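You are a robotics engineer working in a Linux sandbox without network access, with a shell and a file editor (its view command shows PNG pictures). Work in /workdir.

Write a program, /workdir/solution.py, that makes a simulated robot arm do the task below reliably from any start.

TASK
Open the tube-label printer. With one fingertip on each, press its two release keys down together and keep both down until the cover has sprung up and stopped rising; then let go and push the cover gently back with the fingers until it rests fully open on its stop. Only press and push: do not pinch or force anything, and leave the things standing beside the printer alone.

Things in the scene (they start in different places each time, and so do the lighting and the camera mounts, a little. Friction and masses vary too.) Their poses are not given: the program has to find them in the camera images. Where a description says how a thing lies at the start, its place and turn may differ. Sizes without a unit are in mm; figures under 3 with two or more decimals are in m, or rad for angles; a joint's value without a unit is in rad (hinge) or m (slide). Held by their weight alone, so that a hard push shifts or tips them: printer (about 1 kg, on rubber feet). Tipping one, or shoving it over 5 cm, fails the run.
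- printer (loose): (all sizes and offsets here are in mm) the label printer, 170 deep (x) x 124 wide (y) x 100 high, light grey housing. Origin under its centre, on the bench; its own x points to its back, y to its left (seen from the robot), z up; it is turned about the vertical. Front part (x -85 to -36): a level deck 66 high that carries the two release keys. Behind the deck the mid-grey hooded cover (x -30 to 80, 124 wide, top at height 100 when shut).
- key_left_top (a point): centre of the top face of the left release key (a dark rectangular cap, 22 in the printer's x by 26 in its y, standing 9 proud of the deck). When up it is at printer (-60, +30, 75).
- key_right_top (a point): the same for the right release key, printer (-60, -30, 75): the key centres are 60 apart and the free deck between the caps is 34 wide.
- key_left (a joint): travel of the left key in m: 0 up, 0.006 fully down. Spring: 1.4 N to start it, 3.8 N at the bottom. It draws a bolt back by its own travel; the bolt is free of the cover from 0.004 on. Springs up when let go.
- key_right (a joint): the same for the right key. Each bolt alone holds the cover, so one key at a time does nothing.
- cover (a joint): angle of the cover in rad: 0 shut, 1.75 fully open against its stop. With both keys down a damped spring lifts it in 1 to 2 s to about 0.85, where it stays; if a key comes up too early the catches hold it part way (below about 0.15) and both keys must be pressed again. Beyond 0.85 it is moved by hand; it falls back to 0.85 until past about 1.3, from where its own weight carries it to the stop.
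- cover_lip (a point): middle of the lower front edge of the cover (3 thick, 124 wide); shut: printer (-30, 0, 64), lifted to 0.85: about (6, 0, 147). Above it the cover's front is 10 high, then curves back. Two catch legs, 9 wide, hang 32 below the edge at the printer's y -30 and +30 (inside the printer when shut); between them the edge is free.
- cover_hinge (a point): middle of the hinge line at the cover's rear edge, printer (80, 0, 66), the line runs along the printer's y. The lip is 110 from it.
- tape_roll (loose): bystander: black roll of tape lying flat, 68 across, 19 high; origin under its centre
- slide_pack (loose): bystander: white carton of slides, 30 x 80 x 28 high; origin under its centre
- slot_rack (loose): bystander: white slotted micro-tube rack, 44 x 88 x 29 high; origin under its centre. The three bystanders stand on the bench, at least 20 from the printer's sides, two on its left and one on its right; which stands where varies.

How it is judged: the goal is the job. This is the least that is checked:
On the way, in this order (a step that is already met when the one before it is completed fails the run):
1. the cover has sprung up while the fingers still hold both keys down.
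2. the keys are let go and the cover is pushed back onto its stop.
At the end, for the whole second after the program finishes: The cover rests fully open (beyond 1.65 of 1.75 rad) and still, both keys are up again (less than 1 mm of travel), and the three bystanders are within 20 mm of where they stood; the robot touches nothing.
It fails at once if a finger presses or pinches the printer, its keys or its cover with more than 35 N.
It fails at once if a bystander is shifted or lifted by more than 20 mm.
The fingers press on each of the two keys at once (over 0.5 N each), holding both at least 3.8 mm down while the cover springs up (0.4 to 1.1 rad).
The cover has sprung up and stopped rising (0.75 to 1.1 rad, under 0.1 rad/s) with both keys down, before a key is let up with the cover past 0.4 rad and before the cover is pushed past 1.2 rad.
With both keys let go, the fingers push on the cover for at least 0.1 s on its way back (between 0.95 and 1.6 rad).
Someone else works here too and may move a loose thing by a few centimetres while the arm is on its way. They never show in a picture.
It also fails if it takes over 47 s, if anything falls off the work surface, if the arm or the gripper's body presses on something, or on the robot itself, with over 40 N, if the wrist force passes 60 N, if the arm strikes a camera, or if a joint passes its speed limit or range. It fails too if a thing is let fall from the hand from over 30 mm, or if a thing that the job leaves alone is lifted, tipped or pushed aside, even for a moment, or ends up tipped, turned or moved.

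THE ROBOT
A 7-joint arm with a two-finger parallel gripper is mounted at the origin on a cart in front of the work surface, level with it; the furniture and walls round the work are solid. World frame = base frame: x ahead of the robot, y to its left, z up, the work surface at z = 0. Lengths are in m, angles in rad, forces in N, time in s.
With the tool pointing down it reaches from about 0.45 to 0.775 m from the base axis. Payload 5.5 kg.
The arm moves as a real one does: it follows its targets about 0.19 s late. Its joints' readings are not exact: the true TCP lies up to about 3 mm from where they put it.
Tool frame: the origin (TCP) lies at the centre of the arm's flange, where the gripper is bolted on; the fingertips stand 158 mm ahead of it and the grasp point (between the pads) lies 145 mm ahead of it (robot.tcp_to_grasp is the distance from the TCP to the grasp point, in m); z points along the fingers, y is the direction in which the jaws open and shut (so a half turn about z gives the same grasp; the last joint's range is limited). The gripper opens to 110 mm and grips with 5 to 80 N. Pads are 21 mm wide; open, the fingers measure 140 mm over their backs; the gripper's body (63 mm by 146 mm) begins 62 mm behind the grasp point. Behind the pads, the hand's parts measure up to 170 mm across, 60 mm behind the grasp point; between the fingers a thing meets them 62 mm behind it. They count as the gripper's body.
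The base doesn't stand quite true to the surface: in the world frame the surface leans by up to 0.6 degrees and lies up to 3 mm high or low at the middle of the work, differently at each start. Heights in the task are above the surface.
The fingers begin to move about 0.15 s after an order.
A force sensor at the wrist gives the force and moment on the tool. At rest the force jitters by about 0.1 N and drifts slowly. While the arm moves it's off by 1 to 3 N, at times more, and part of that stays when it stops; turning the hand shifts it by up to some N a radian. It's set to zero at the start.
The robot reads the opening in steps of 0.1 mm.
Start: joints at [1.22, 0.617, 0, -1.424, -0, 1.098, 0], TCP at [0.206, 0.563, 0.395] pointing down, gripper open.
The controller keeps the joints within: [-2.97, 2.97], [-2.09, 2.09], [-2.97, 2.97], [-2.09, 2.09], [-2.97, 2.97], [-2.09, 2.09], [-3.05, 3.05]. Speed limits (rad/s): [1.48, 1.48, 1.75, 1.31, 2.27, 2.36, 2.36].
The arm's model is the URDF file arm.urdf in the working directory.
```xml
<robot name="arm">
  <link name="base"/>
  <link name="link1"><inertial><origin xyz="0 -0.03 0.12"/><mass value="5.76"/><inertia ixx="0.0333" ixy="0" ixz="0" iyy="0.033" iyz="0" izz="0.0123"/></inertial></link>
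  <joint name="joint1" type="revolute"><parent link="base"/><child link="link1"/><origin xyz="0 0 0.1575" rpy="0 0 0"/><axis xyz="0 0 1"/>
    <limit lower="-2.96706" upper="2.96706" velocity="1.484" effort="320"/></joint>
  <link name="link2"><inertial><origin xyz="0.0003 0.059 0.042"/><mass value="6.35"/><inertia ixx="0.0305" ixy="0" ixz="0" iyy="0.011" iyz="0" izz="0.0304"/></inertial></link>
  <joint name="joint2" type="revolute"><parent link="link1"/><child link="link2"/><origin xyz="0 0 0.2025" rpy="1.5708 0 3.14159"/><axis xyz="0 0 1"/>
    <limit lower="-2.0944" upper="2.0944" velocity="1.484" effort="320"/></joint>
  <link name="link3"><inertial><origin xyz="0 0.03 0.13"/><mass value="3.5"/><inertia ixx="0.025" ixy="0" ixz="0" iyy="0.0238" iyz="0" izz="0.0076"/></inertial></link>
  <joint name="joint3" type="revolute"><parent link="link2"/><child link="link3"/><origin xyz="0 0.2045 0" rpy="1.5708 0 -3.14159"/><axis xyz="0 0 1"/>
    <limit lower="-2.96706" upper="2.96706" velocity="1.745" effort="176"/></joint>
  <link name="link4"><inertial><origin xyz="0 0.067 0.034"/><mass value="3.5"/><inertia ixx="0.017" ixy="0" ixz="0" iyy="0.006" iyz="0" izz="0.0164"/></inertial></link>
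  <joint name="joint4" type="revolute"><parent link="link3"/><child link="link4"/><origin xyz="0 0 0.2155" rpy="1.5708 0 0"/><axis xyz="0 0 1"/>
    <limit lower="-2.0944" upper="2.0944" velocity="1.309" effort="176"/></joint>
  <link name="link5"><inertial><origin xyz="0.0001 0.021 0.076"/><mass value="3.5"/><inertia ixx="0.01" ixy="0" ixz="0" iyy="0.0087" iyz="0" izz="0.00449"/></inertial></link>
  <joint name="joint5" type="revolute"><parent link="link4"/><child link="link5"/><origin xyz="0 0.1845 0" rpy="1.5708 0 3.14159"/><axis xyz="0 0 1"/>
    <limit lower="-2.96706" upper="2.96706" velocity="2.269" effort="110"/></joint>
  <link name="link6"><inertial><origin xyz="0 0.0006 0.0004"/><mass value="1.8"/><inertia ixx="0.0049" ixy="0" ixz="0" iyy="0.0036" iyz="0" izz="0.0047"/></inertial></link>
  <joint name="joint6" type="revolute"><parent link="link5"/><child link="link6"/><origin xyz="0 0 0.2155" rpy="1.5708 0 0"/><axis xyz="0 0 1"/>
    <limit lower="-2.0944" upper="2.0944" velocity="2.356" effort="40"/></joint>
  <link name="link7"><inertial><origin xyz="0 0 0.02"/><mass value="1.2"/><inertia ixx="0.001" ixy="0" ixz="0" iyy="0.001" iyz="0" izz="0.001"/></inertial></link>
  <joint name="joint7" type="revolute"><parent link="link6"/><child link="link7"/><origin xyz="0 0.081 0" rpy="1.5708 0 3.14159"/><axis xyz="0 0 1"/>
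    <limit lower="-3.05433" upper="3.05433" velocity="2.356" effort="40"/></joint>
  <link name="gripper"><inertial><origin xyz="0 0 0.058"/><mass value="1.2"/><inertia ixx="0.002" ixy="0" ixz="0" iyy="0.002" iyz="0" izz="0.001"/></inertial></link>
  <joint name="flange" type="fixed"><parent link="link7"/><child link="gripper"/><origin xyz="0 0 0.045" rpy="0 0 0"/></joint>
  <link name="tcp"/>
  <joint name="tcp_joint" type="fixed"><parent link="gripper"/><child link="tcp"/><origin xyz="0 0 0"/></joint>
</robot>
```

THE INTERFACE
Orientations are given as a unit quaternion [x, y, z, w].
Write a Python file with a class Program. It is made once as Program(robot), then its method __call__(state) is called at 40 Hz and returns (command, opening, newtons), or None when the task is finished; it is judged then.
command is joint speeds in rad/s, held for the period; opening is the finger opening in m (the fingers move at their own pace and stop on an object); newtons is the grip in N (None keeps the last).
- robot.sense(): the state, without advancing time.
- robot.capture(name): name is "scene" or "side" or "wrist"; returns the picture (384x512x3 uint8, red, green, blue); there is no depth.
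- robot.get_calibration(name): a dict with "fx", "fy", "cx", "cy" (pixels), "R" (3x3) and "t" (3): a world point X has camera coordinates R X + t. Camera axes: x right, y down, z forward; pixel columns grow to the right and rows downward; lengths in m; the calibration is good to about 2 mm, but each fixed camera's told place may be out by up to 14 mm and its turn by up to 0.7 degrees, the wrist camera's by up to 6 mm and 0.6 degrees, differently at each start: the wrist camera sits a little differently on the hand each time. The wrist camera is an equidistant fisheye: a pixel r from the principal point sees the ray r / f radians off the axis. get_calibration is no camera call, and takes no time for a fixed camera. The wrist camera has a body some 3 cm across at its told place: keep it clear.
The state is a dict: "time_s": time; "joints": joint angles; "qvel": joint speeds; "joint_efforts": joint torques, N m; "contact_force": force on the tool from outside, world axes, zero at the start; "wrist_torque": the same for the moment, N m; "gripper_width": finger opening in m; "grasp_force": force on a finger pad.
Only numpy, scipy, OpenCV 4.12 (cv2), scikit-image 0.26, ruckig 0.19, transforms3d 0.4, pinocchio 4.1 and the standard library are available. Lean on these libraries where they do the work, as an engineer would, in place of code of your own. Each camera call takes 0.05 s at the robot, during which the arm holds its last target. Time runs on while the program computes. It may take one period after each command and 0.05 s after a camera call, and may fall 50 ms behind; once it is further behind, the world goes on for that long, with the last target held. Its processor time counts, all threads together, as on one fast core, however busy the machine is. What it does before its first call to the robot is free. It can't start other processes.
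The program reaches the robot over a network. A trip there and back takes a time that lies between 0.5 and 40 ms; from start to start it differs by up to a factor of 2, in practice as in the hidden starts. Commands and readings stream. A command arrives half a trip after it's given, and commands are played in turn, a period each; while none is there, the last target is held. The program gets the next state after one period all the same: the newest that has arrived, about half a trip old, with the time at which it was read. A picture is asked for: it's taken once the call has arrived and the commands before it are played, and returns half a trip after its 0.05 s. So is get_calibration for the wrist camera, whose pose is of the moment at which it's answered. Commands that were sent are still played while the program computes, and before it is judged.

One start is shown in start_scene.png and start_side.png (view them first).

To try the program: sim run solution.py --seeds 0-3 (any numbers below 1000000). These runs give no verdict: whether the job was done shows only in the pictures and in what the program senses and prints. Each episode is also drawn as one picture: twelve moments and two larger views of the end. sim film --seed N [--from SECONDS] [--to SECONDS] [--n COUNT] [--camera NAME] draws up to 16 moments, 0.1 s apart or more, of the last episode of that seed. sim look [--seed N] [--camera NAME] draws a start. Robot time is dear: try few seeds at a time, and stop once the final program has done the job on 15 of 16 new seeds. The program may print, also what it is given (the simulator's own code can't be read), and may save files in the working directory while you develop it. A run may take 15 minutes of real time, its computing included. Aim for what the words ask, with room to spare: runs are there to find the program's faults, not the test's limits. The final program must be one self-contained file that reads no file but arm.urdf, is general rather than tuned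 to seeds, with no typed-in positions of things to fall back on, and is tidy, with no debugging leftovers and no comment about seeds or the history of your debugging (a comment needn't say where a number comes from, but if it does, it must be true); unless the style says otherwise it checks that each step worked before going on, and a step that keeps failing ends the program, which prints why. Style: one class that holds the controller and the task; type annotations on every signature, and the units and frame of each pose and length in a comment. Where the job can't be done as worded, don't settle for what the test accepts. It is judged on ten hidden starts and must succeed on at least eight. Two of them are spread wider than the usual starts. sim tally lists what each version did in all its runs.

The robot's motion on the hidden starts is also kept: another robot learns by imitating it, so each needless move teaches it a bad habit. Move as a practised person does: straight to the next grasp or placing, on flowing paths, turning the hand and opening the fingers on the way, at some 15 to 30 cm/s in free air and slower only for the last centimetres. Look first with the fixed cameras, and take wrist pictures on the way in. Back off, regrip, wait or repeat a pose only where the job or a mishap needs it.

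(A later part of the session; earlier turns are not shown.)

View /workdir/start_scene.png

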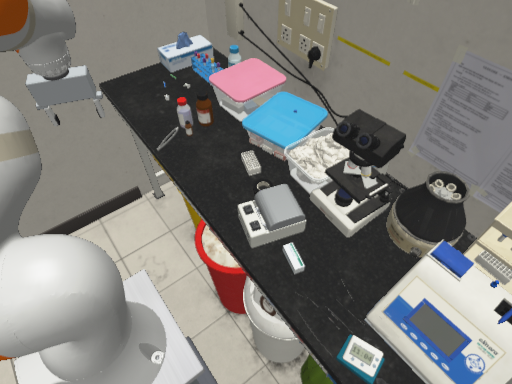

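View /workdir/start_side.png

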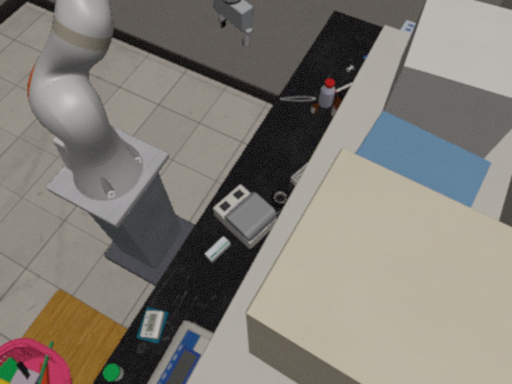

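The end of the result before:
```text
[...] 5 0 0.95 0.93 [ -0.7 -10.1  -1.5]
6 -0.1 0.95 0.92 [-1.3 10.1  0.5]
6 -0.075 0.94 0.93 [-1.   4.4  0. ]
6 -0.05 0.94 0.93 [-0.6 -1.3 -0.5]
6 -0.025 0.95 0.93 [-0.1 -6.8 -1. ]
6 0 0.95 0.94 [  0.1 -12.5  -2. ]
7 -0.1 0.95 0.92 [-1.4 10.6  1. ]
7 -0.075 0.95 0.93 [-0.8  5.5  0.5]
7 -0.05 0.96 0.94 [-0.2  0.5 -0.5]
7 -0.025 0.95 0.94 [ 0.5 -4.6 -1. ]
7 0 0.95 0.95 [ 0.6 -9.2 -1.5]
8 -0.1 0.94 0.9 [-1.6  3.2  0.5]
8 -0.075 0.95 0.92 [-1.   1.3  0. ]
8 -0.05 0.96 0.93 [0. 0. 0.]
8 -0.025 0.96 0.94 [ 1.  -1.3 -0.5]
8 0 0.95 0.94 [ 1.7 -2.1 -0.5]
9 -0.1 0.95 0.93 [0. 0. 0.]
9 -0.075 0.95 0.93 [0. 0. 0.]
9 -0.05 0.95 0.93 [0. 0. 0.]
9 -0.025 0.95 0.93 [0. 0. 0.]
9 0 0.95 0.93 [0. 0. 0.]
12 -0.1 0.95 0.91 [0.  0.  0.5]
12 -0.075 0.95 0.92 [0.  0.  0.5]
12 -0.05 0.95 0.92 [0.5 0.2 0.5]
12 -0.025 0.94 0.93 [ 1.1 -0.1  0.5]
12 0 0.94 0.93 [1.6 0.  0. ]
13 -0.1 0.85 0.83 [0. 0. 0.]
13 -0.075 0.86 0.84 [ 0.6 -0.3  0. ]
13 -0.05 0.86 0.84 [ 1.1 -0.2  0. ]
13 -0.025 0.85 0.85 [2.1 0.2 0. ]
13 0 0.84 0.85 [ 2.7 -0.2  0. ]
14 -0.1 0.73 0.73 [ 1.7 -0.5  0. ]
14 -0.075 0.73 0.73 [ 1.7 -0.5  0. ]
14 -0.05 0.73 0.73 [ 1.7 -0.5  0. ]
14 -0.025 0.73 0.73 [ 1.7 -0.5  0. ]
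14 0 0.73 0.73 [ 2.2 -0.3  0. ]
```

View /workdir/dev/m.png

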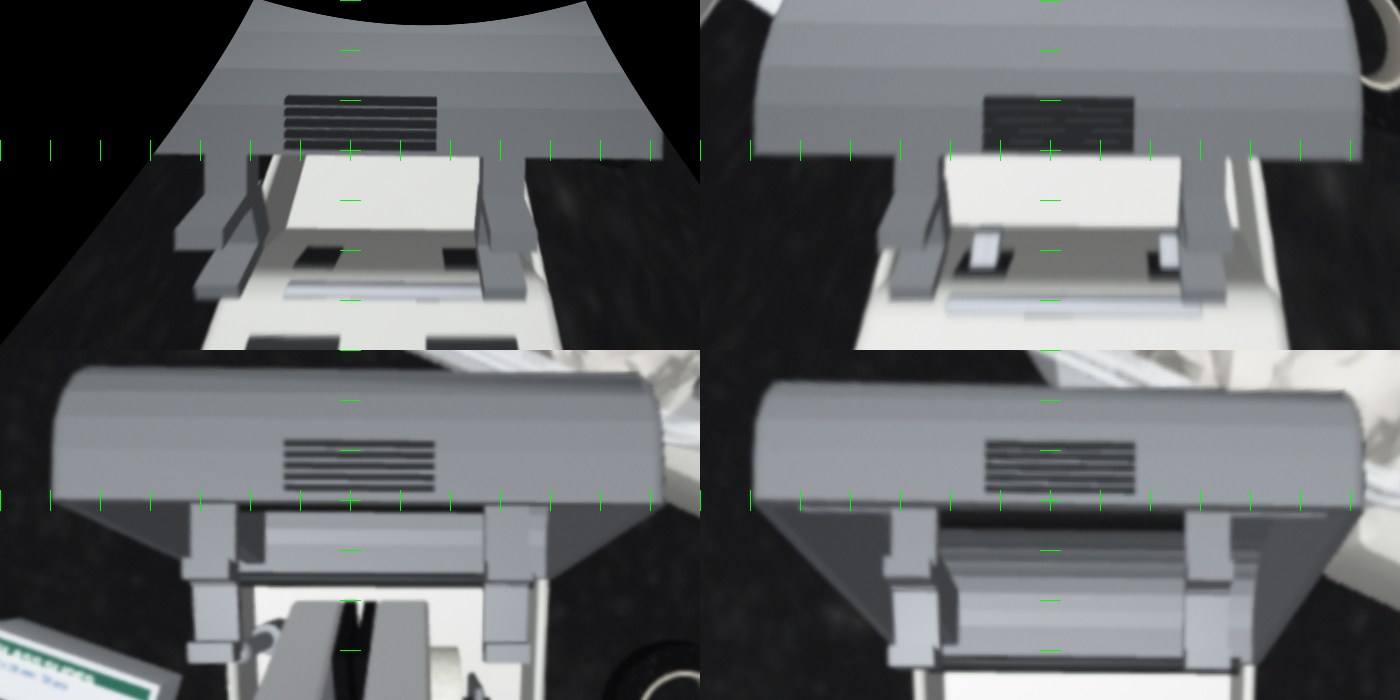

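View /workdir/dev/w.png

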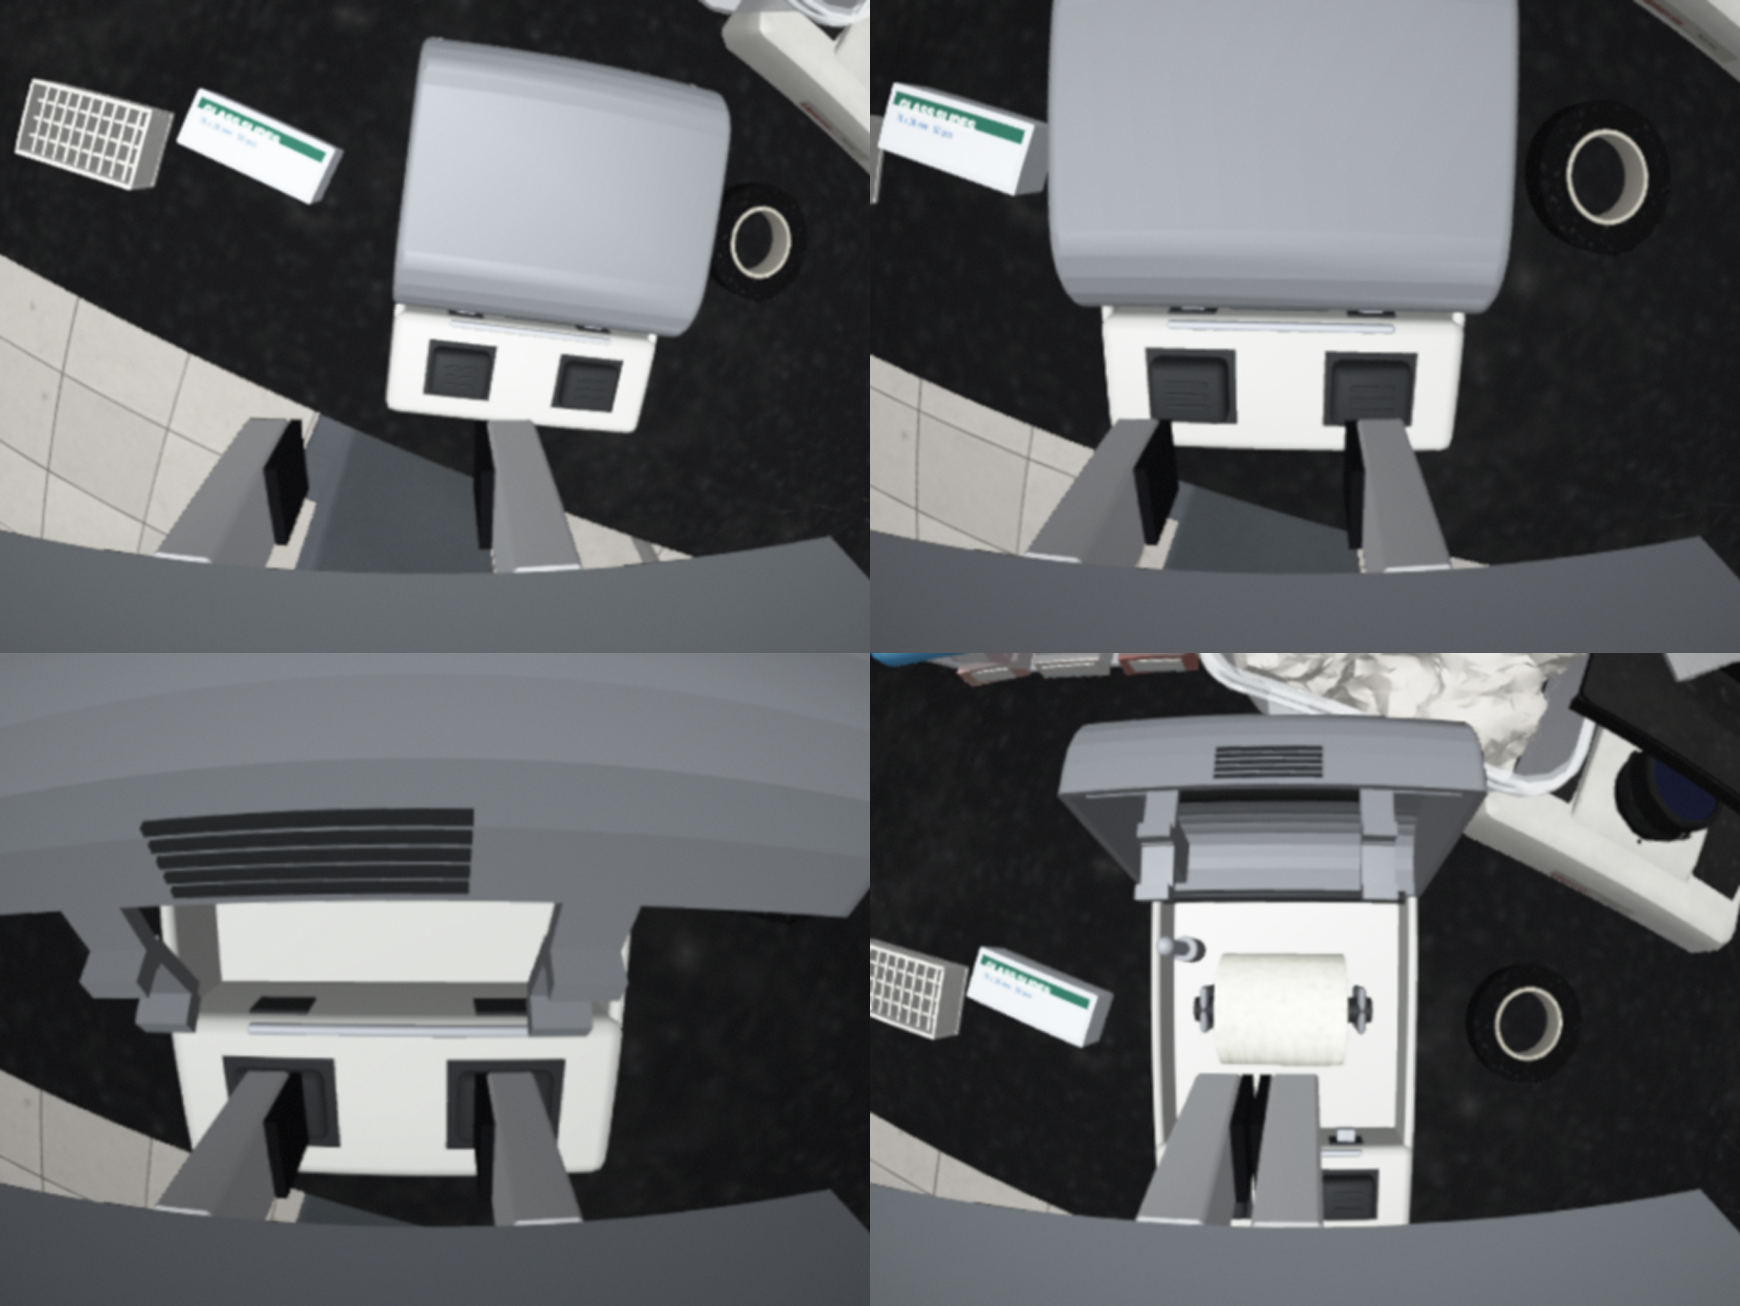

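```bash
cd /workdir; cat > solution.py <<'E'
"""Open the tube-label printer: press both release keys, then push the cover back.

Lengths are in m, angles in rad, forces in N and times in s. Frames:
  world    the robot's base: x ahead, y left, z up, the bench at z = 0
  tool     the flange: z along the fingers, y along the jaws' travel
  printer  under its centre: x to its back, y to its left, z up
A "pose" is [x, y, z, yaw, lean]: the point midway between the fingertips (world), the
hand's turn about the vertical, and how far the hand leans back from pointing down.
A "site" is [x, y, yaw]: the point midway between the keys and the printer's turn (world).
"""
from collections import deque
from collections.abc import Generator, Iterator
from typing import Any

import cv2
import numpy as np
import pinocchio as pin
from ruckig import InputParameter, OutputParameter, Result, Ruckig
from scipy.interpolate import BPoly, CubicHermiteSpline, make_interp_spline
from scipy.optimize import least_squares
from scipy.spatial.transform import Rotation

Array = np.ndarray
Camera = dict[str, Any]  # a calibration, plus "fisheye" for the wrist camera
Motion = Iterator[Array]  # joint speeds in rad/s, one set per period

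# Robot.
PERIOD = 0.025  # s
PICTURE_TIME = 0.05  # s from a picture's exposure to the end of the camera call
FINGERTIP = 0.158  # m, tool z
PAD_SIZE = (0.021, 0.003, 0.026)  # m along tool x, y, z
FINGER_THICKNESS = 0.015  # m along tool y, pad included
SHOULDER = np.array([0.0, 0.0, 0.36])  # m, world
WRIST_TO_TIP = 0.126 + FINGERTIP  # m along tool z
MIN_REACH = 0.43  # m from shoulder to wrist, which keeps the elbow off its limit
DRIVEN = [0, 1, 3, 4, 5, 6]  # the third joint rests, so the elbow stays upright
GRIP = 5.0  # N
SHUT = 0.002  # m, an opening at which the fingers pass between the catch legs

# Printer; m in the printer frame unless marked otherwise.
KEY_X, KEY_Y, KEY_TOP = -0.060, 0.030, 0.075
KEY_MARK = (0.013, 0.015)  # half sizes in x, y of a dark key with its dark rim
KEY_MARK_Z = 0.068
DECK_PATCH = (0.020, 0.056)  # half sizes in x, y of the light deck round both keys
HINGE = np.array([0.080, 0.0, 0.066])
LIP = np.array([-0.030, 0.0, 0.064])  # cover shut
VENT = (0.015, 0.0115)  # half width, and height above the lip, of the cover's dark vent
SPRUNG_RANGE = (0.7, 1.15)  # rad, where the spring leaves the cover
OPEN_RANGE = (1.65, 1.85)  # rad, the cover on its stop

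# Looking.
WORKSPACE = np.array([0.55, 0.0, 0.0])  # site: the middle of the region searched
WORKSPACE_SPAN = (0.32, 1.05)  # m and rad to either side of it
MIN_KEY_MATCH = 0.7  # normalised correlation
MIN_VENT_MATCH = 0.5  # normalised correlation
FIRST_LOOK = 0.13  # m left to go when the first wrist picture is taken
MOVED = 0.010  # m; a larger change of the site is confirmed before pressing
STILL = 0.05  # rad/s of the cover

# Moving.
UP = np.array([0.0, 0.0, 1.0, 0.0, 0.0])  # pose direction
POSE_SCALE = np.array([1.0, 1.0, 1.0, 0.1, 0.1])  # m of path per m or rad of pose
CRUISE_SPEED, NEAR_SPEED, DESCENT_SPEED = 0.28, 0.16, 0.10  # m/s
PUSH_SPEED, TOUCH_SPEED = 0.08, 0.02  # m/s
RETRY_HEIGHT, LOOK_HEIGHT = 0.090, 0.035  # m above the keys
HEIGHT_DOUBT = 0.009  # m by which the keys may stand higher or lower than expected
PRESS_DEPTH = 0.005  # m below first touch; force control seats the keys from there
TOUCH_FORCE, HOLD_FORCE, BUMP_FORCE = 2.0, 9.0, 20.0  # N, both fingers together
HOLD_GAIN = 0.00012  # m/s per N
LIP_OVERLAP = 0.015  # m by which the fingertips reach past the lip
PUSH_ENDS = (1.6, 1.7)  # rad, for the first and second push; the cover's weight does the rest
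TRIES = 3


class Program:
    """Controller and task. Each step is a generator of joint speeds, and raises
    RuntimeError with the reason if it did not work."""

    def __init__(self, robot: Any) -> None:
        cv2.setNumThreads(1)
        self.robot = robot
        self.model = pin.buildModelFromUrdf("arm.urdf")
        self.data = self.model.createData()
        self.tcp = self.model.getFrameId("tcp")
        self.state: dict[str, Any] = {}
        self.recent_force: deque[float] = deque(maxlen=12)  # N, world z
        self.target = np.zeros(7)  # rad, the joint target the commands add up to
        self.pose = np.zeros(5)  # commanded pose
        self.heading = np.zeros(5)  # its change per m of path
        self.speed = self.accel = 0.0  # m/s and m/s^2 along the path
        self.opening = 2 * KEY_Y - FINGER_THICKNESS  # m: a fingertip over each key
        self.wrist_mount: Camera = {}  # the wrist camera in the tool frame
        self.site = np.zeros(3)
        self.bench_z = 0.0  # m, world, as felt through the keys
        self.unloaded = 0.0  # N, world z: the sensor's reading just before the touch
        self.steps = self.task()

    def __call__(self, state: dict[str, Any]) -> tuple[Array, float, float] | None:
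        self.state = state
        self.recent_force.append(state["contact_force"][2])
        command = next(self.steps, None)
        return None if command is None else (command, self.opening, GRIP)

    # ------------------------------------------------------------------ the task

    def task(self) -> Motion:
        self.target = np.array(self.state["joints"])
        self.pose = self.pose_of(self.target)
        try:
            self.find_printer()
            self.calibrate_wrist()
            sprung = yield from self.unlatch()
            rest = yield from self.push_open(sprung)
            print(f"done: the cover sprang to {sprung:.2f} rad and rests at {rest:.2f} rad")
        except RuntimeError as reason:
            print(f"gave up: {reason}")

    def unlatch(self) -> Generator[Array, None, float]:
        """Press the keys until the cover has sprung up; returns its angle in rad."""
        for _ in range(TRIES):
            try:
                yield from self.approach()
                yield from self.press()
                return (yield from self.await_cover(SPRUNG_RANGE, 4.0, holding=True))
            except RuntimeError as reason:
                print(f"unlatching failed: {reason}")
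            clear = self.pose.copy()
            clear[2] = max(clear[2], KEY_TOP + RETRY_HEIGHT)
            yield from self.glide(self.curve(clear), NEAR_SPEED, guarded=False)
            if not np.isfinite(self.look_at_keys()):
                self.find_printer()
        raise RuntimeError(f"the cover did not spring up in {TRIES} tries")

    def approach(self) -> Motion:
        """Swing in to just above the keys, correcting the aim with wrist pictures."""
        for command in self.swing_to_keys():
            yield command
            if self.distance(self.over_keys(LOOK_HEIGHT)) < FIRST_LOOK:
                break
        self.look_at_keys()
        yield from self.swing_to_keys()
        for _ in range(TRIES):
            shift = self.look_at_keys()
            if shift < MOVED:
                path = self.curve(self.over_keys(HEIGHT_DOUBT), arrive=-UP)
                yield from self.glide(path, DESCENT_SPEED, TOUCH_SPEED)
                return
            if not np.isfinite(shift):
                raise RuntimeError("the wrist camera does not see the keys")
            path = self.curve(self.over_keys(LOOK_HEIGHT), depart=np.zeros(5))
            yield from self.glide(path, NEAR_SPEED)
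        raise RuntimeError("the printer keeps moving")

    def swing_to_keys(self) -> Motion:
        path = self.curve(self.over_keys(LOOK_HEIGHT), arrive=-UP)
        return self.glide(path, CRUISE_SPEED, DESCENT_SPEED)

    def press(self) -> Motion:
        """Feel for the tops of the keys and take them down."""
        touch = None  # m, world z of the fingertips when they met the keys
        while True:
            self.check_bump()
            height = self.pose_of(self.state["joints"])[2]
            if touch is None:
                self.unloaded = float(np.median(self.recent_force))
                if self.load() > TOUCH_FORCE and height < KEY_TOP + HEIGHT_DOUBT:
                    touch = height
                elif height < KEY_TOP - HEIGHT_DOUBT:
                    raise RuntimeError("the fingers felt no keys")
            elif self.load() < TOUCH_FORCE / 4:
                touch = None
            elif height < touch - PRESS_DEPTH / 2:
                self.bench_z = touch - KEY_TOP
                self.pose[2] = touch - PRESS_DEPTH
                self.speed = self.accel = 0.0
                return
            pose = self.pose - UP * TOUCH_SPEED * PERIOD
            if touch is not None:
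                pose[2] = max(pose[2], touch - PRESS_DEPTH)
            yield self.steer(pose)

    def await_cover(self, expected: tuple[float, float], patience: float,
                    holding: bool = False) -> Generator[Array, None, float]:
        """Watch for up to `patience` s until the cover is still within `expected` (rad),
        meanwhile `holding` the keys down if asked. Returns the cover's angle in rad."""
        deadline = self.state["time_s"] + patience
        angle, seen_at = self.look_at_cover(), self.state["time_s"]
        while seen_at < deadline:
            for _ in range(7):
                self.check_bump()
                rise = HOLD_GAIN * (self.load() - HOLD_FORCE) if holding else 0.0  # m/s
                yield self.steer(self.pose + UP * rise * PERIOD)
            before, interval = angle, self.state["time_s"] - seen_at
            angle, seen_at = self.look_at_cover(), self.state["time_s"]
            if expected[0] < angle < expected[1] and abs(angle - before) < STILL * interval:
                return angle
        where = f"it is at {angle:.2f} rad" if np.isfinite(angle) else "it is not in view"
        raise RuntimeError(f"the cover did not settle between {expected} rad: {where}")

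    def push_open(self, sprung: float) -> Generator[Array, None, float]:
        """Let the keys go and push the cover from `sprung` (rad) over onto its stop, with
        the shut fingers on the lip between the catch legs. Returns its angle in rad."""
        start = sprung - 0.1  # rad, a little short of the lip
        tangent = self.at_lip(start + 0.01) - self.at_lip(start)
        tangent /= np.linalg.norm(tangent * POSE_SCALE)
        rise = self.curve(self.at_lip(start), depart=1.3 * UP, arrive=tangent)
        for command in self.glide(rise, NEAR_SPEED, PUSH_SPEED):
            if self.pose[2] > self.bench_z + KEY_TOP + HEIGHT_DOUBT:
                self.opening = SHUT
            yield command
        for end in PUSH_ENDS:
            yield from self.glide(self.along_lip(start, end), PUSH_SPEED)
            start = PUSH_ENDS[0] - 0.3  # rad: out from between the open cover's catch legs
            yield from self.glide(self.along_lip(end, start), NEAR_SPEED)
            try:
                return (yield from self.await_cover(OPEN_RANGE, 3.0))
            except RuntimeError as reason:
                print(f"pushing failed: {reason}")
        raise RuntimeError("the cover did not come to rest on its stop")

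    # ------------------------------------------------------------------ the printer's geometry

    def to_world(self, points: Array) -> Array:
        """Points (..., 3) in m, from the printer frame to the world."""
        turn = Rotation.from_euler("z", self.site[2]).as_matrix()
        return (points - [KEY_X, 0.0, 0.0]) @ turn.T + [*self.site[:2], self.bench_z]

    @staticmethod
    def on_cover(points: Array, angles: Array) -> Array:
        """Where points (n, 3) of the shut cover are at each of `angles` (rad):
        (angles, n, 3) in m, printer frame."""
        turns = Rotation.from_rotvec(np.outer(angles, [0.0, 1.0, 0.0])).as_matrix()
        return HINGE + (points - HINGE) @ turns.transpose(0, 2, 1)

    def over_keys(self, height: float) -> Array:
        """The pose with a fingertip `height` m above each key."""
        return np.array([*self.site[:2], KEY_TOP + height, self.site[2], 0.0])

    def at_lip(self, angle: float) -> Array:
        """The pose in which the fingers' front faces touch the lip of the cover at `angle`
        (rad). The hand leans back ever more, away from what stands behind the printer."""
        lean = 0.36 * angle - 0.05
        along = np.array([np.sin(lean), 0.0, -np.cos(lean)])  # printer frame
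        front = np.array([np.cos(lean), 0.0, np.sin(lean)])  # printer frame
        lip = self.on_cover(LIP[None], np.array([angle]))[0, 0]
        tips = self.to_world(lip + LIP_OVERLAP * along - PAD_SIZE[0] / 2 * front)
        return np.array([*tips, self.site[2], lean])

    def along_lip(self, start: float, end: float) -> Array:
        """Poses that follow the lip from one cover angle (rad) to another."""
        return np.array([self.at_lip(angle) for angle in np.linspace(start, end, 25)])

    # ------------------------------------------------------------------ vision

    def find_printer(self) -> None:
        """Search the workspace for the keys with both fixed cameras."""
        found = []
        for name in ("scene", "side"):
            grey = cv2.cvtColor(self.robot.capture(name), cv2.COLOR_RGB2GRAY)
            camera = self.robot.get_calibration(name)
            found.append(self.match_keys(grey, camera, WORKSPACE, WORKSPACE_SPAN, (0.004, 0.09)))
        (score, site), (other_score, other) = found if found[0][0] > found[1][0] else found[::-1]
        if score < MIN_KEY_MATCH:
            raise RuntimeError("the fixed cameras do not see the printer's keys")
        agree = other_score > MIN_KEY_MATCH and np.linalg.norm(site[:2] - other[:2]) < 0.05
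        self.site = (site + other) / 2 if agree else site

    def look_at_keys(self) -> float:
        """Correct the site from a wrist picture. Returns how far it shifted in m,
        or infinity if the keys were not seen."""
        grey, camera = self.wrist_view()
        score, site = self.match_keys(grey, camera, self.site, (0.075, 0.35), (0.003, 0.07))
        if score < MIN_KEY_MATCH:
            return np.inf
        _, site = self.match_keys(grey, camera, site, (0.005, 0.06), (0.001, 0.01))
        shift = np.linalg.norm((site - self.site) * POSE_SCALE[[0, 1, 3]])
        self.site = site
        return float(shift)

    def match_keys(self, grey: Array, camera: Camera, guess: Array, span: tuple[float, float],
                   step: tuple[float, float]) -> tuple[float, Array]:
        """Correlate two dark keys on a light deck with the picture, laid flat at their height,
        within `span` of the site `guess` in steps of `step` (both m, rad).
        Returns the best score and its site."""
        cell = step[0]
        half_x, half_y, margin = (round(size / cell) for size in (*DECK_PATCH, span[0]))
        y, x = cell * np.mgrid[-half_y:half_y + 1, -half_x:half_x + 1]
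        outside = np.maximum(abs(x) - KEY_MARK[0], abs(abs(y) - KEY_Y) - KEY_MARK[1])
        template = np.clip(outside / cell + 0.5, 0, 1).astype(np.float32)
        y, x = cell * np.mgrid[-half_y - margin:half_y + margin + 1,
                               -half_x - margin:half_x + margin + 1]
        plane = np.dstack([x, y, np.full_like(x, KEY_MARK_Z)])  # m, about the site
        turns = round(span[1] / step[1])
        best = (-1.0, guess)
        for yaw in guess[2] + step[1] * np.arange(-turns, turns + 1):
            points = plane @ Rotation.from_euler("z", yaw).as_matrix().T + [*guess[:2], 0.0]
            flat = cv2.remap(grey, self.project(camera, points), None, cv2.INTER_LINEAR)
            scores = cv2.matchTemplate(flat.astype(np.float32), template, cv2.TM_CCOEFF_NORMED)
            _, score, _, (column, row) = cv2.minMaxLoc(scores)
            if score > best[0]:
                best = (score, np.array([*points[row + half_y, column + half_x, :2], yaw]))
        return best

    def look_at_cover(self) -> float:
        """The cover's angle in rad, from where a wrist picture shows the dark vent on its
        front; NaN if the vent is not in view."""
        grey, camera = self.wrist_view()
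        y, z = (grid.ravel() for grid in np.mgrid[-0.026:0.0261:0.004, 0.001:0.019:0.001])
        template = ((abs(y) > VENT[0]) | (z > VENT[1])).astype(np.float32)[None]
        angles = np.arange(0.3, 1.9, 0.004)
        front = self.on_cover(LIP + np.column_stack([np.zeros_like(y), y, z]), angles)
        pixels = self.project(camera, self.to_world(front))
        samples = cv2.remap(grey, pixels, None, cv2.INTER_LINEAR).astype(np.float32)
        scores = cv2.matchTemplate(samples, template, cv2.TM_CCOEFF_NORMED).ravel()
        scores *= np.all((pixels >= 0) & (pixels < grey.shape[::-1]), axis=(1, 2))
        return float(angles[scores.argmax()]) if scores.max() > MIN_VENT_MATCH else np.nan

    def calibrate_wrist(self) -> None:
        """Find how the wrist camera sits on the hand: start from its told pose, then shift
        and roll it until the two black finger pads appear where the picture has them."""
        value = self.robot.capture("wrist").max(axis=2)
        told = self.robot.get_calibration("wrist")
        tool = self.tool_frame(self.state["joints"])
        rotation, origin = told["R"] @ tool.rotation, told["R"] @ tool.translation + told["t"]
        corners = np.array([[x * PAD_SIZE[0], self.state["gripper_width"] / 2 + y * PAD_SIZE[1],
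                             FINGERTIP - z * PAD_SIZE[2]]  # m, tool frame
                            for x in (-0.5, 0.5) for y in (0, 1) for z in (0, 1)])

        def mount(change: Array) -> Camera:
            """`change` is a shift in mm (camera frame) and a roll in degrees."""
            roll = Rotation.from_euler("z", change[3], degrees=True).as_matrix()
            return dict(told, R=roll @ rotation, t=roll @ origin + change[:3] / 1000, fisheye=True)

        def pads(change: Array) -> Array:
            """Per pad, the column and row of its centre and its area, in pixels."""
            hulls = (cv2.convexHull(self.project(mount(change), corners * [1, side, 1]))
                     for side in (-1, 1))
            return np.array([[m["m10"] / m["m00"], m["m01"] / m["m00"], m["m00"]]
                             for m in map(cv2.moments, hulls)])

        def misfit(change: Array) -> Array:
            return (pads(change)[:, :2] - seen).ravel()

        self.wrist_mount = mount(np.zeros(4))
        seen = []
        for column, row, area in pads(np.zeros(4)):
            window = cv2.getRectSubPix(value, (90, 110), (column, row))
            black, light = np.percentile(window, [3, 90])
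            dark = (value < black + 0.22 * (light - black)).astype(np.uint8)
            _, _, stats, centres = cv2.connectedComponentsWithStats(dark)
            fits = ((abs(stats[:, cv2.CC_STAT_AREA] / area - 1) < 0.3)
                    & (np.linalg.norm(centres - [column, row], axis=1) < 35))
            if fits.sum() != 1:
                print("a finger pad was not made out: using the wrist camera's told pose")
                return
            seen.append(centres[fits][0])
        start = np.ones(4)  # away from zero, since the difference steps are relative
        self.wrist_mount = mount(least_squares(misfit, start, diff_step=0.05).x)

    def wrist_view(self) -> tuple[Array, Camera]:
        """A grey wrist picture, and the camera in the world at the moment of exposure."""
        before = self.robot.sense()
        grey = cv2.cvtColor(self.robot.capture("wrist"), cv2.COLOR_RGB2GRAY)
        after = self.robot.sense()
        joints = CubicHermiteSpline(*([before[key], after[key]]
                                      for key in ("time_s", "joints", "qvel")))
        tool = self.tool_frame(joints(after["time_s"] - PICTURE_TIME))
        rotation = self.wrist_mount["R"] @ tool.rotation.T
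        origin = self.wrist_mount["t"] - rotation @ tool.translation
        return grey, dict(self.wrist_mount, R=rotation, t=origin)

    @staticmethod
    def project(camera: Camera, points: Array) -> Array:
        """Pixels (..., 2) of points (..., 3) in m, in the frame the camera is given in."""
        local = points @ camera["R"].T + camera["t"]
        if camera.get("fisheye"):
            radius = np.hypot(local[..., :1], local[..., 1:2]) + 1e-12
            scale = np.arctan2(radius, local[..., 2:]) / radius
        else:
            scale = 1 / local[..., 2:]
        pixels = local[..., :2] * scale * [camera["fx"], camera["fy"]]
        return (pixels + [camera["cx"], camera["cy"]]).astype(np.float32)

    # ------------------------------------------------------------------ motion

    def curve(self, goal: Array, depart: Array | None = None,
              arrive: Array | None = None) -> Array:
        """Poses on a Bezier curve from the commanded pose to the pose `goal`. It leaves in the
        pose direction `depart` (by default the way the hand is going) and ends along `arrive`."""
        handle = 0.4 * self.distance(goal)  # m
        late = goal if arrive is None else goal - min(handle, 0.1) * arrive
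        if depart is None and self.speed > 0:
            depart = self.heading
        early = (self.pose + late) / 2 if depart is None else self.pose + handle * depart
        bezier = BPoly(np.array([self.pose, early, late, goal])[:, None], [0, 1])
        return bezier(np.linspace(0, 1, 120))

    def glide(self, path: Array, speed: float, end_speed: float = 0.0,
              guarded: bool = True) -> Motion:
        """Follow the poses of `path` at up to `speed`, ending at `end_speed` (m/s).
        If `guarded`, a bump ends the move."""
        lengths = np.linalg.norm(np.diff(path, axis=0) * POSE_SCALE, axis=1) + 1e-9  # m
        stations = np.concatenate([[0.0], np.cumsum(lengths)])  # m along the path
        pose_at = make_interp_spline(stations, path, k=1)
        timing, plan, now = Ruckig(1, PERIOD), InputParameter(1), OutputParameter(1)
        plan.current_position, plan.target_position = [0.0], [stations[-1]]
        plan.current_velocity, plan.target_velocity = [self.speed], [end_speed]
        plan.current_acceleration = [self.accel]
        plan.max_velocity, plan.max_jerk = [speed], [6.0]
        plan.max_acceleration, plan.min_acceleration = [0.7], [-0.3]
        finished = False
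        while not finished:
            if guarded:
                self.check_bump()
            result = timing.update(plan, now)
            now.pass_to_input(plan)
            station = max(now.new_position[0], 0.0)
            finished = result != Result.Working or station >= stations[-1]
            self.heading = pose_at(station, 1)
            self.speed = end_speed if finished else now.new_velocity[0]
            self.accel = 0.0 if finished else now.new_acceleration[0]
            yield self.steer(pose_at(station))

    def steer(self, pose: Array) -> Array:
        """Joint speeds in rad/s that take the joint target to `pose` in one period."""
        self.pose = pose
        lean = min(pose[4], self.max_lean(pose))
        rotation = Rotation.from_euler("ZY", [pose[3], np.pi - lean]).as_matrix()
        origin = pose[:3] - FINGERTIP * rotation[:, 2]  # m, world: the TCP
        joints = self.target.copy()
        for _ in range(3):
            tool = self.tool_frame(joints)
            error = np.r_[origin - tool.translation, pin.log3(rotation @ tool.rotation.T)]
            jacobian = pin.computeFrameJacobian(self.model, self.data, joints, self.tcp,
                                                pin.LOCAL_WORLD_ALIGNED)
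            joints[DRIVEN] += np.linalg.lstsq(jacobian[:, DRIVEN], error, rcond=1e-3)[0]
        joints = np.clip(joints, self.model.lowerPositionLimit + 0.02,
                         self.model.upperPositionLimit - 0.02)
        command = (joints - self.target) / PERIOD
        command /= max(1.0, np.max(abs(command) / (0.8 * self.model.velocityLimit)))
        self.target = self.target + command * PERIOD
        return command

    @staticmethod
    def max_lean(pose: Array) -> float:
        """The largest lean in rad at `pose` that keeps the wrist MIN_REACH from the shoulder."""
        arm = pose[:3] - SHOULDER  # m, world
        ahead = arm[0] * np.cos(pose[3]) + arm[1] * np.sin(pose[3])  # m along the hand's yaw
        needed = (MIN_REACH**2 - arm @ arm - WRIST_TO_TIP**2) / (2 * WRIST_TO_TIP)
        spread = np.arccos(np.clip(needed / np.hypot(ahead, arm[2]), -1, 1))
        return float(spread - np.arctan2(ahead, arm[2]))

    def check_bump(self) -> None:
        """On an unexpected force, give up the target's lead over the hand and fail the step."""
        force = np.linalg.norm(self.state["contact_force"])
        if force > BUMP_FORCE:
            self.pose = self.pose_of(self.state["joints"])
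            self.speed = self.accel = 0.0
            raise RuntimeError(f"the hand bumped into something with {force:.0f} N")

    def load(self) -> float:
        """The force in N with which the fingers press down."""
        return float(self.state["contact_force"][2] - self.unloaded)

    def distance(self, goal: Array) -> float:
        """Path length in m straight from the commanded pose to the pose `goal`."""
        return float(np.linalg.norm((goal - self.pose) * POSE_SCALE))

    def tool_frame(self, joints: Array) -> pin.SE3:
        """The tool frame in the world (m) for joint angles in rad."""
        pin.framesForwardKinematics(self.model, self.data, np.asarray(joints))
        return self.data.oMf[self.tcp].copy()

    def pose_of(self, joints: Array) -> Array:
        """The pose for joint angles in rad."""
        tool = self.tool_frame(joints)
        axes = tool.rotation
        tips = tool.translation + FINGERTIP * axes[:, 2]
        return np.array([*tips, np.arctan2(-axes[0, 1], axes[1, 1]), np.arcsin(-axes[2, 0])])
E
cat > dev/off.py <<'E'
import pickle,cv2,numpy as np,glob,sys,time
sys.path.insert(0,'.'); import solution as S
np.set_printoptions(precision=4,suppress=True)
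d=pickle.load(open(sorted(glob.glob('dev/proto_*.pkl'))[-1],'rb'))
class R:
    j=0
    def capture(s,n):
        s.after=True
        return d['pics'][{'scene':0,'side':1}.get(n,s.j)][1]
    def get_calibration(s,n): return d[n] if n!='wrist' else pickle.load(open('dev/probe0.pkl','rb'))['wrist'][1]
    def sense(s):
        a=s.after; s.after=False; return d['pics'][s.j][3 if a else 2]
r=R(); p=S.Program(r); p.state=d['pics'][2][2]; r.j=2
t=time.process_time(); p.find_printer(); print(p.site,time.process_time()-t)
t=time.process_time(); p.calibrate_wrist(); print(p.wrist_mount['t']-d['he']['t'],time.process_time()-t); r.after=False
for j in (4,5,6,7,8,9,12):
    r.j=j; t=time.process_time(); print(j,p.look_at_keys(),p.site,time.process_time()-t)
p.bench_z=.0033
om=cv2.matchTemplate
def mt(*a):
    global last; last=om(*a); return last
cv2.matchTemplate=mt
for j in range(9,48):
    if d['pics'][j][0]!='wrist': continue
    r.j=j; t=time.process_time(); a=p.look_at_cover(); sc=last.ravel(); A=np.arange(.3,1.9,.004); far=abs(A-A[sc.argmax()])>.15
    print(j,d['pics'][j][2]['time_s'].__round__(2),round(a,3),sc.max().round(2),sc[far].max().round(2),A[far][sc[far].argmax()].round(2),round(time.process_time()-t,3))
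E
python dev/off.py
```

```text
[0.4683 0.0953 0.315 ] 0.0738976280000001
[ 0.0006  0.0041 -0.0014] 0.010044922999999928
4 0.006324555320336766 [0.4683 0.0889 0.315 ] 0.01165175499999993
5 0.0014142135623731059 [0.4689 0.0902 0.315 ] 0.011258924000000059
6 0.0022361350579739106 [0.4696 0.0883 0.305 ] 0.011150484000000072
7 0.0031622776601683755 [0.4696 0.0915 0.305 ] 0.011239624999999975
8 0.0014142135623730887 [0.4706 0.0918 0.315 ] 0.011333333999999917
9 0.0 [0.4706 0.0918 0.315 ] 0.0112477740000001
12 0.0 [0.4706 0.0918 0.315 ] 0.011341655000000062
9 3.63 0.52 0.55 0.52 0.37 0.014
12 4.01 0.36 0.55 0.55 0.52 0.008
13 4.31 0.54 0.54 0.49 0.39 0.008
14 6.66 0.636 0.9 0.31 0.79 0.008
15 6.83 0.72 0.9 0.21 0.57 0.008
16 7.01 0.796 0.91 0.35 0.6 0.008
17 7.18 0.856 0.88 0.35 0.6 0.008
18 7.36 0.856 0.88 0.35 0.6 0.007
19 7.53 0.856 0.88 0.35 0.6 0.008
20 7.71 0.856 0.88 0.35 0.6 0.008
21 7.88 0.856 0.88 0.35 0.6 0.007
22 8.07 0.856 0.88 0.35 0.6 0.008
23 8.24 0.856 0.88 0.35 0.6 0.007
24 8.42 0.856 0.88 0.35 0.6 0.007
25 8.59 0.856 0.88 0.35 0.6 0.008
26 8.77 0.856 0.88 0.35 0.6 0.008
27 8.94 0.856 0.88 0.35 0.6 0.008
30 10.79 0.856 0.92 0.39 0.3 0.008
31 11.07 0.86 0.92 0.45 0.3 0.007
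32 11.37 0.86 0.94 0.69 0.49 0.008
33 11.67 0.86 0.96 0.47 0.36 0.007
34 11.97 0.908 0.96 0.42 0.4 0.008
35 12.27 1.036 0.97 0.4 0.5 0.008
36 12.57 1.168 0.95 0.37 1.81 0.008
37 12.88 1.296 0.92 0.37 1.86 0.008
38 13.18 1.428 0.89 0.42 0.99 0.008
39 13.3 1.492 0.86 0.41 1.06 0.008
40 13.47 1.62 0.76 0.47 1.44 0.008
41 13.65 1.772 0.88 0.45 1.44 0.008
42 13.82 1.772 0.89 0.44 1.44 0.008
43 14.0 1.772 0.89 0.44 1.44 0.008
44 14.18 1.772 0.89 0.44 1.44 0.008
45 14.35 1.772 0.89 0.44 1.44 0.008
46 14.53 1.772 0.89 0.44 1.44 0.008
47 16.0 1.768 0.9 0.78 0.87 0.008
```

```bash
cd /workdir; python - <<'E'
s=open('solution.py').read()
s=s.replace("                self.pose[2] = touch - PRESS_DEPTH\n","")
s=s.replace("MIN_VENT_MATCH = 0.5 ","MIN_VENT_MATCH = 0.6 ")
s=s.replace('''            print(f"gave up: {reason}")
''','''            print(f"gave up: {reason}")
            yield self.steer(self.pose)  # eases off if it was a bump
''')
open('solution.py','w').write(s)
E
cat > dev/wrap.py <<'E'
import sys,pickle,time,numpy as np
sys.path.insert(0,'/workdir'); import solution as S
np.set_printoptions(precision=4,suppress=True)
class Program(S.Program):
    def __init__(s,r):
        super().__init__(r); s.log=[]; s.pics=[]; s.angles=[]
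    def __call__(s,st):
        o=super().__call__(st); s.log.append((st,s.pose.copy(),s.opening,s.target.copy()))
        if o is None:
            f=np.array([l[0]['contact_force'] for l in s.log]); q=np.array([l[0]['joints'] for l in s.log])
            print('angles',s.angles); print('bench',round(s.bench_z,4),'maxF',np.linalg.norm(f,axis=1).max().round(1),'q4',q[:,3].min().round(3))
            pickle.dump(dict(log=s.log,pics=s.pics,site=s.site,bz=s.bench_z),open('/workdir/dev/w_%d.pkl'%time.time_ns(),'wb'))
        return o
    def find_printer(s):
        super().find_printer(); print('fixed',s.site)
    def calibrate_wrist(s):
        super().calibrate_wrist(); m=s.wrist_mount; print('mount',-m['R'].T@m['t'])
    def wrist_view(s):
        a=s.robot.sense()['time_s']; g,c=super().wrist_view(); s.gap=s.robot.sense()['time_s']-a; s.pics.append((g,c,a)); return g,c
    def match_keys(s,*a):
        r=super().match_keys(*a); s.sc=getattr(s,'sc',[])+[round(r[0],2)]; return r
    def look_at_keys(s):
        r=super().look_at_keys(); print('look t=%.2f gap=%.3f'%(s.state['time_s'],s.gap),round(r,4),s.site,s.sc,'tip',s.pose_of(s.state['joints'])[:3]); s.sc=[]; return r
    def look_at_cover(s):
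        r=super().look_at_cover(); s.angles.append((round(s.state['time_s'],2),round(r,3))); return r
E
sim run dev/wrap.py --seeds 1-4
```

```text
seed 1: ran (24.38 s)
  peaks (forces smoothed over 0.04 s; joint_speed as a share of its limit): {'wrist_N': 7.66, 'joint_speed': 0.38}
  printed:
    fixed [ 0.45    0.1375 -0.09  ]
    mount [-0.072  -0.0209  0.022 ]
    look t=1.88 gap=0.050 0.0068 [ 0.4443  0.1411 -0.1   ] [0.98, 0.94, 0.98, 0.98] tip [0.3784 0.2647 0.2039]
    look t=2.62 gap=0.058 0.0017 [ 0.4454  0.142  -0.11  ] [0.94, 0.99] tip [0.442  0.1465 0.1321]
    unlatching failed: the cover did not settle between (0.7, 1.15) rad: it is not in view
    look t=8.97 gap=0.058 0.001 [ 0.4454  0.142  -0.1   ] [0.99, 0.99] tip [0.4455 0.142  0.1602]
    look t=9.05 gap=0.050 0.001 [ 0.4454  0.142  -0.11  ] [0.99, 0.99] tip [0.4455 0.142  0.1628]
    look t=9.65 gap=0.050 0.0 [ 0.4454  0.142  -0.11  ] [0.94, 0.96] tip [0.4456 0.142  0.1311]
    unlatching failed: the cover did not settle between (0.7, 1.15) rad: it is not in view
    look t=15.99 gap=0.050 0.001 [ 0.4454  0.142  -0.1   ] [0.99, 0.99] tip [0.4455 0.142  0.1602]
    look t=16.07 gap=0.050 0.0 [ 0.4454  0.142  -0.1   ] [0.99, 0.99] tip [0.4455 0.142  0.1626]
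    look t=16.67 gap=0.050 0.001 [ 0.4454  0.142  -0.11  ] [0.94, 0.96] tip [0.4456 0.142  0.1311]
    unlatching failed: the cover did not settle between (0.7, 1.15) rad: it is not in view
    look t=23.01 gap=0.050 0.001 [ 0.4454  0.142  -0.1   ] [0.99, 0.99] tip [0.4455 0.142  0.1602]
    gave up: the cover did not spring up in 3 tries
    angles [(3.78, nan), (4.01, 0.3), (4.23, 0.444), (4.46, 0.532), (4.68, 0.652), (4.91, 0.76), (5.13, nan), (5.36, nan), (5.58, nan), (5.81, nan), (6.04, nan), (6.27, nan), (6.49, nan), (6.72, nan), (6.94, nan), (7.17, nan), (7.39, nan), (7.62, nan), (7.84, nan), (10.8, nan), (11.03, nan), (11.25, nan), (11.47, nan), (11.7, nan), (11.93, nan), (12.15, nan), (12.38, nan), (12.61, nan), (12.83, nan), (13.06, nan), (13.28, nan), (13.51, nan), (13.73, nan), (13.96, nan), (14.18, nan), (14.41, nan), (14.63, nan), (14.87, nan), (17.82, nan), (18.04, nan), (18.27, nan), (18.49, nan), (18.72, nan), (18.94, nan), (19.18, nan), (19.4, nan), (19.62, nan), (19.85, nan), (20.07, nan), (20.3, nan), (20.52, nan), (20.75, nan), (20.98, nan), (21.2, nan), (21.43, nan), (21.66, nan), (21.88, nan)]
    bench 0.0013 maxF 7.9 q4 -1.93
seed 2: ran (10.77 s)
  peaks (forces smoothed over 0.04 s; joint_speed as a share of its limit): {'wrist_N': 6.95, 'joint_speed': 0.42}
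  printed:
    fixed [ 0.4813  0.0066 -0.27  ]
    mount [-0.0742 -0.0156  0.0202]
    look t=2.35 gap=0.050 0.0114 [ 0.4764 -0.0035 -0.29  ] [0.94, 0.95, 0.93, 0.99] tip [0.418  0.1373 0.1969]
    look t=3.12 gap=0.058 0.0024 [ 0.4786 -0.0031 -0.28  ] [0.92, 0.98] tip [0.4747 0.0028 0.1307]
    done: the cover sprang to 0.83 rad and rests at 1.75 rad
    angles [(4.38, nan), (4.61, nan), (4.83, nan), (5.06, 0.408), (5.28, 0.556), (5.51, 0.676), (5.73, 0.78), (5.96, 0.828), (6.18, 0.828), (9.18, 1.744), (9.42, 1.748)]
    bench -0.0007 maxF 7.3 q4 -1.968
seed 3: ran (10.88 s)
  peaks (forces smoothed over 0.04 s; joint_speed as a share of its limit): {'wrist_N': 6.74, 'joint_speed': 0.44}
  printed:
    fixed [ 0.4714 -0.0384  0.27  ]
    mount [-0.0692 -0.0166  0.0236]
    look t=2.42 gap=0.050 0.0091 [ 0.4646 -0.033   0.24  ] [0.95, 0.91, 0.9, 0.98] tip [0.411  0.1016 0.1967]
    look t=3.17 gap=0.050 0.0028 [ 0.4671 -0.0345  0.24  ] [0.91, 0.96] tip [ 0.4629 -0.0272  0.1302]
    done: the cover sprang to 0.82 rad and rests at 1.75 rad
    angles [(4.5, nan), (4.72, nan), (4.96, nan), (5.18, 0.416), (5.41, 0.556), (5.63, 0.676), (5.86, 0.776), (6.08, 0.824), (6.31, 0.824), (9.31, 1.748), (9.53, 1.748)]
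    bench -0.0023 maxF 6.9 q4 -2.018
seed 4: ran (10.31 s)
  peaks (forces smoothed over 0.04 s; joint_speed as a share of its limit): {'wrist_N': 7.06, 'joint_speed': 0.4}
  printed:
    fixed [0.4876 0.0561 0.135 ]
    mount [-0.0684 -0.0168  0.0165]
    look t=2.17 gap=0.050 0.0054 [0.4918 0.0547 0.105 ] [0.94, 0.93, 0.93, 0.97] tip [0.4172 0.1853 0.1993]
    look t=2.95 gap=0.050 0.0022 [0.4926 0.0568 0.105 ] [0.89, 0.96] tip [0.489  0.0599 0.1303]
    done: the cover sprang to 0.86 rad and rests at 1.77 rad
    angles [(3.95, nan), (4.18, nan), (4.41, 0.428), (4.63, 0.5), (4.86, 0.612), (5.08, 0.716), (5.31, 0.812), (5.53, 0.86), (5.76, 0.86), (8.73, 1.776), (8.96, 1.772)]
    bench 0.0043 maxF 7.2 q4 -1.914
seed 1 drawn, picture: /workdir/pics/film_6_1.png
seed 2 drawn, picture: /workdir/pics/film_6_2.png
seed 3 drawn, picture: /workdir/pics/film_6_3.png
seed 4 drawn, picture: /workdir/pics/film_6_4.png
4 run
```

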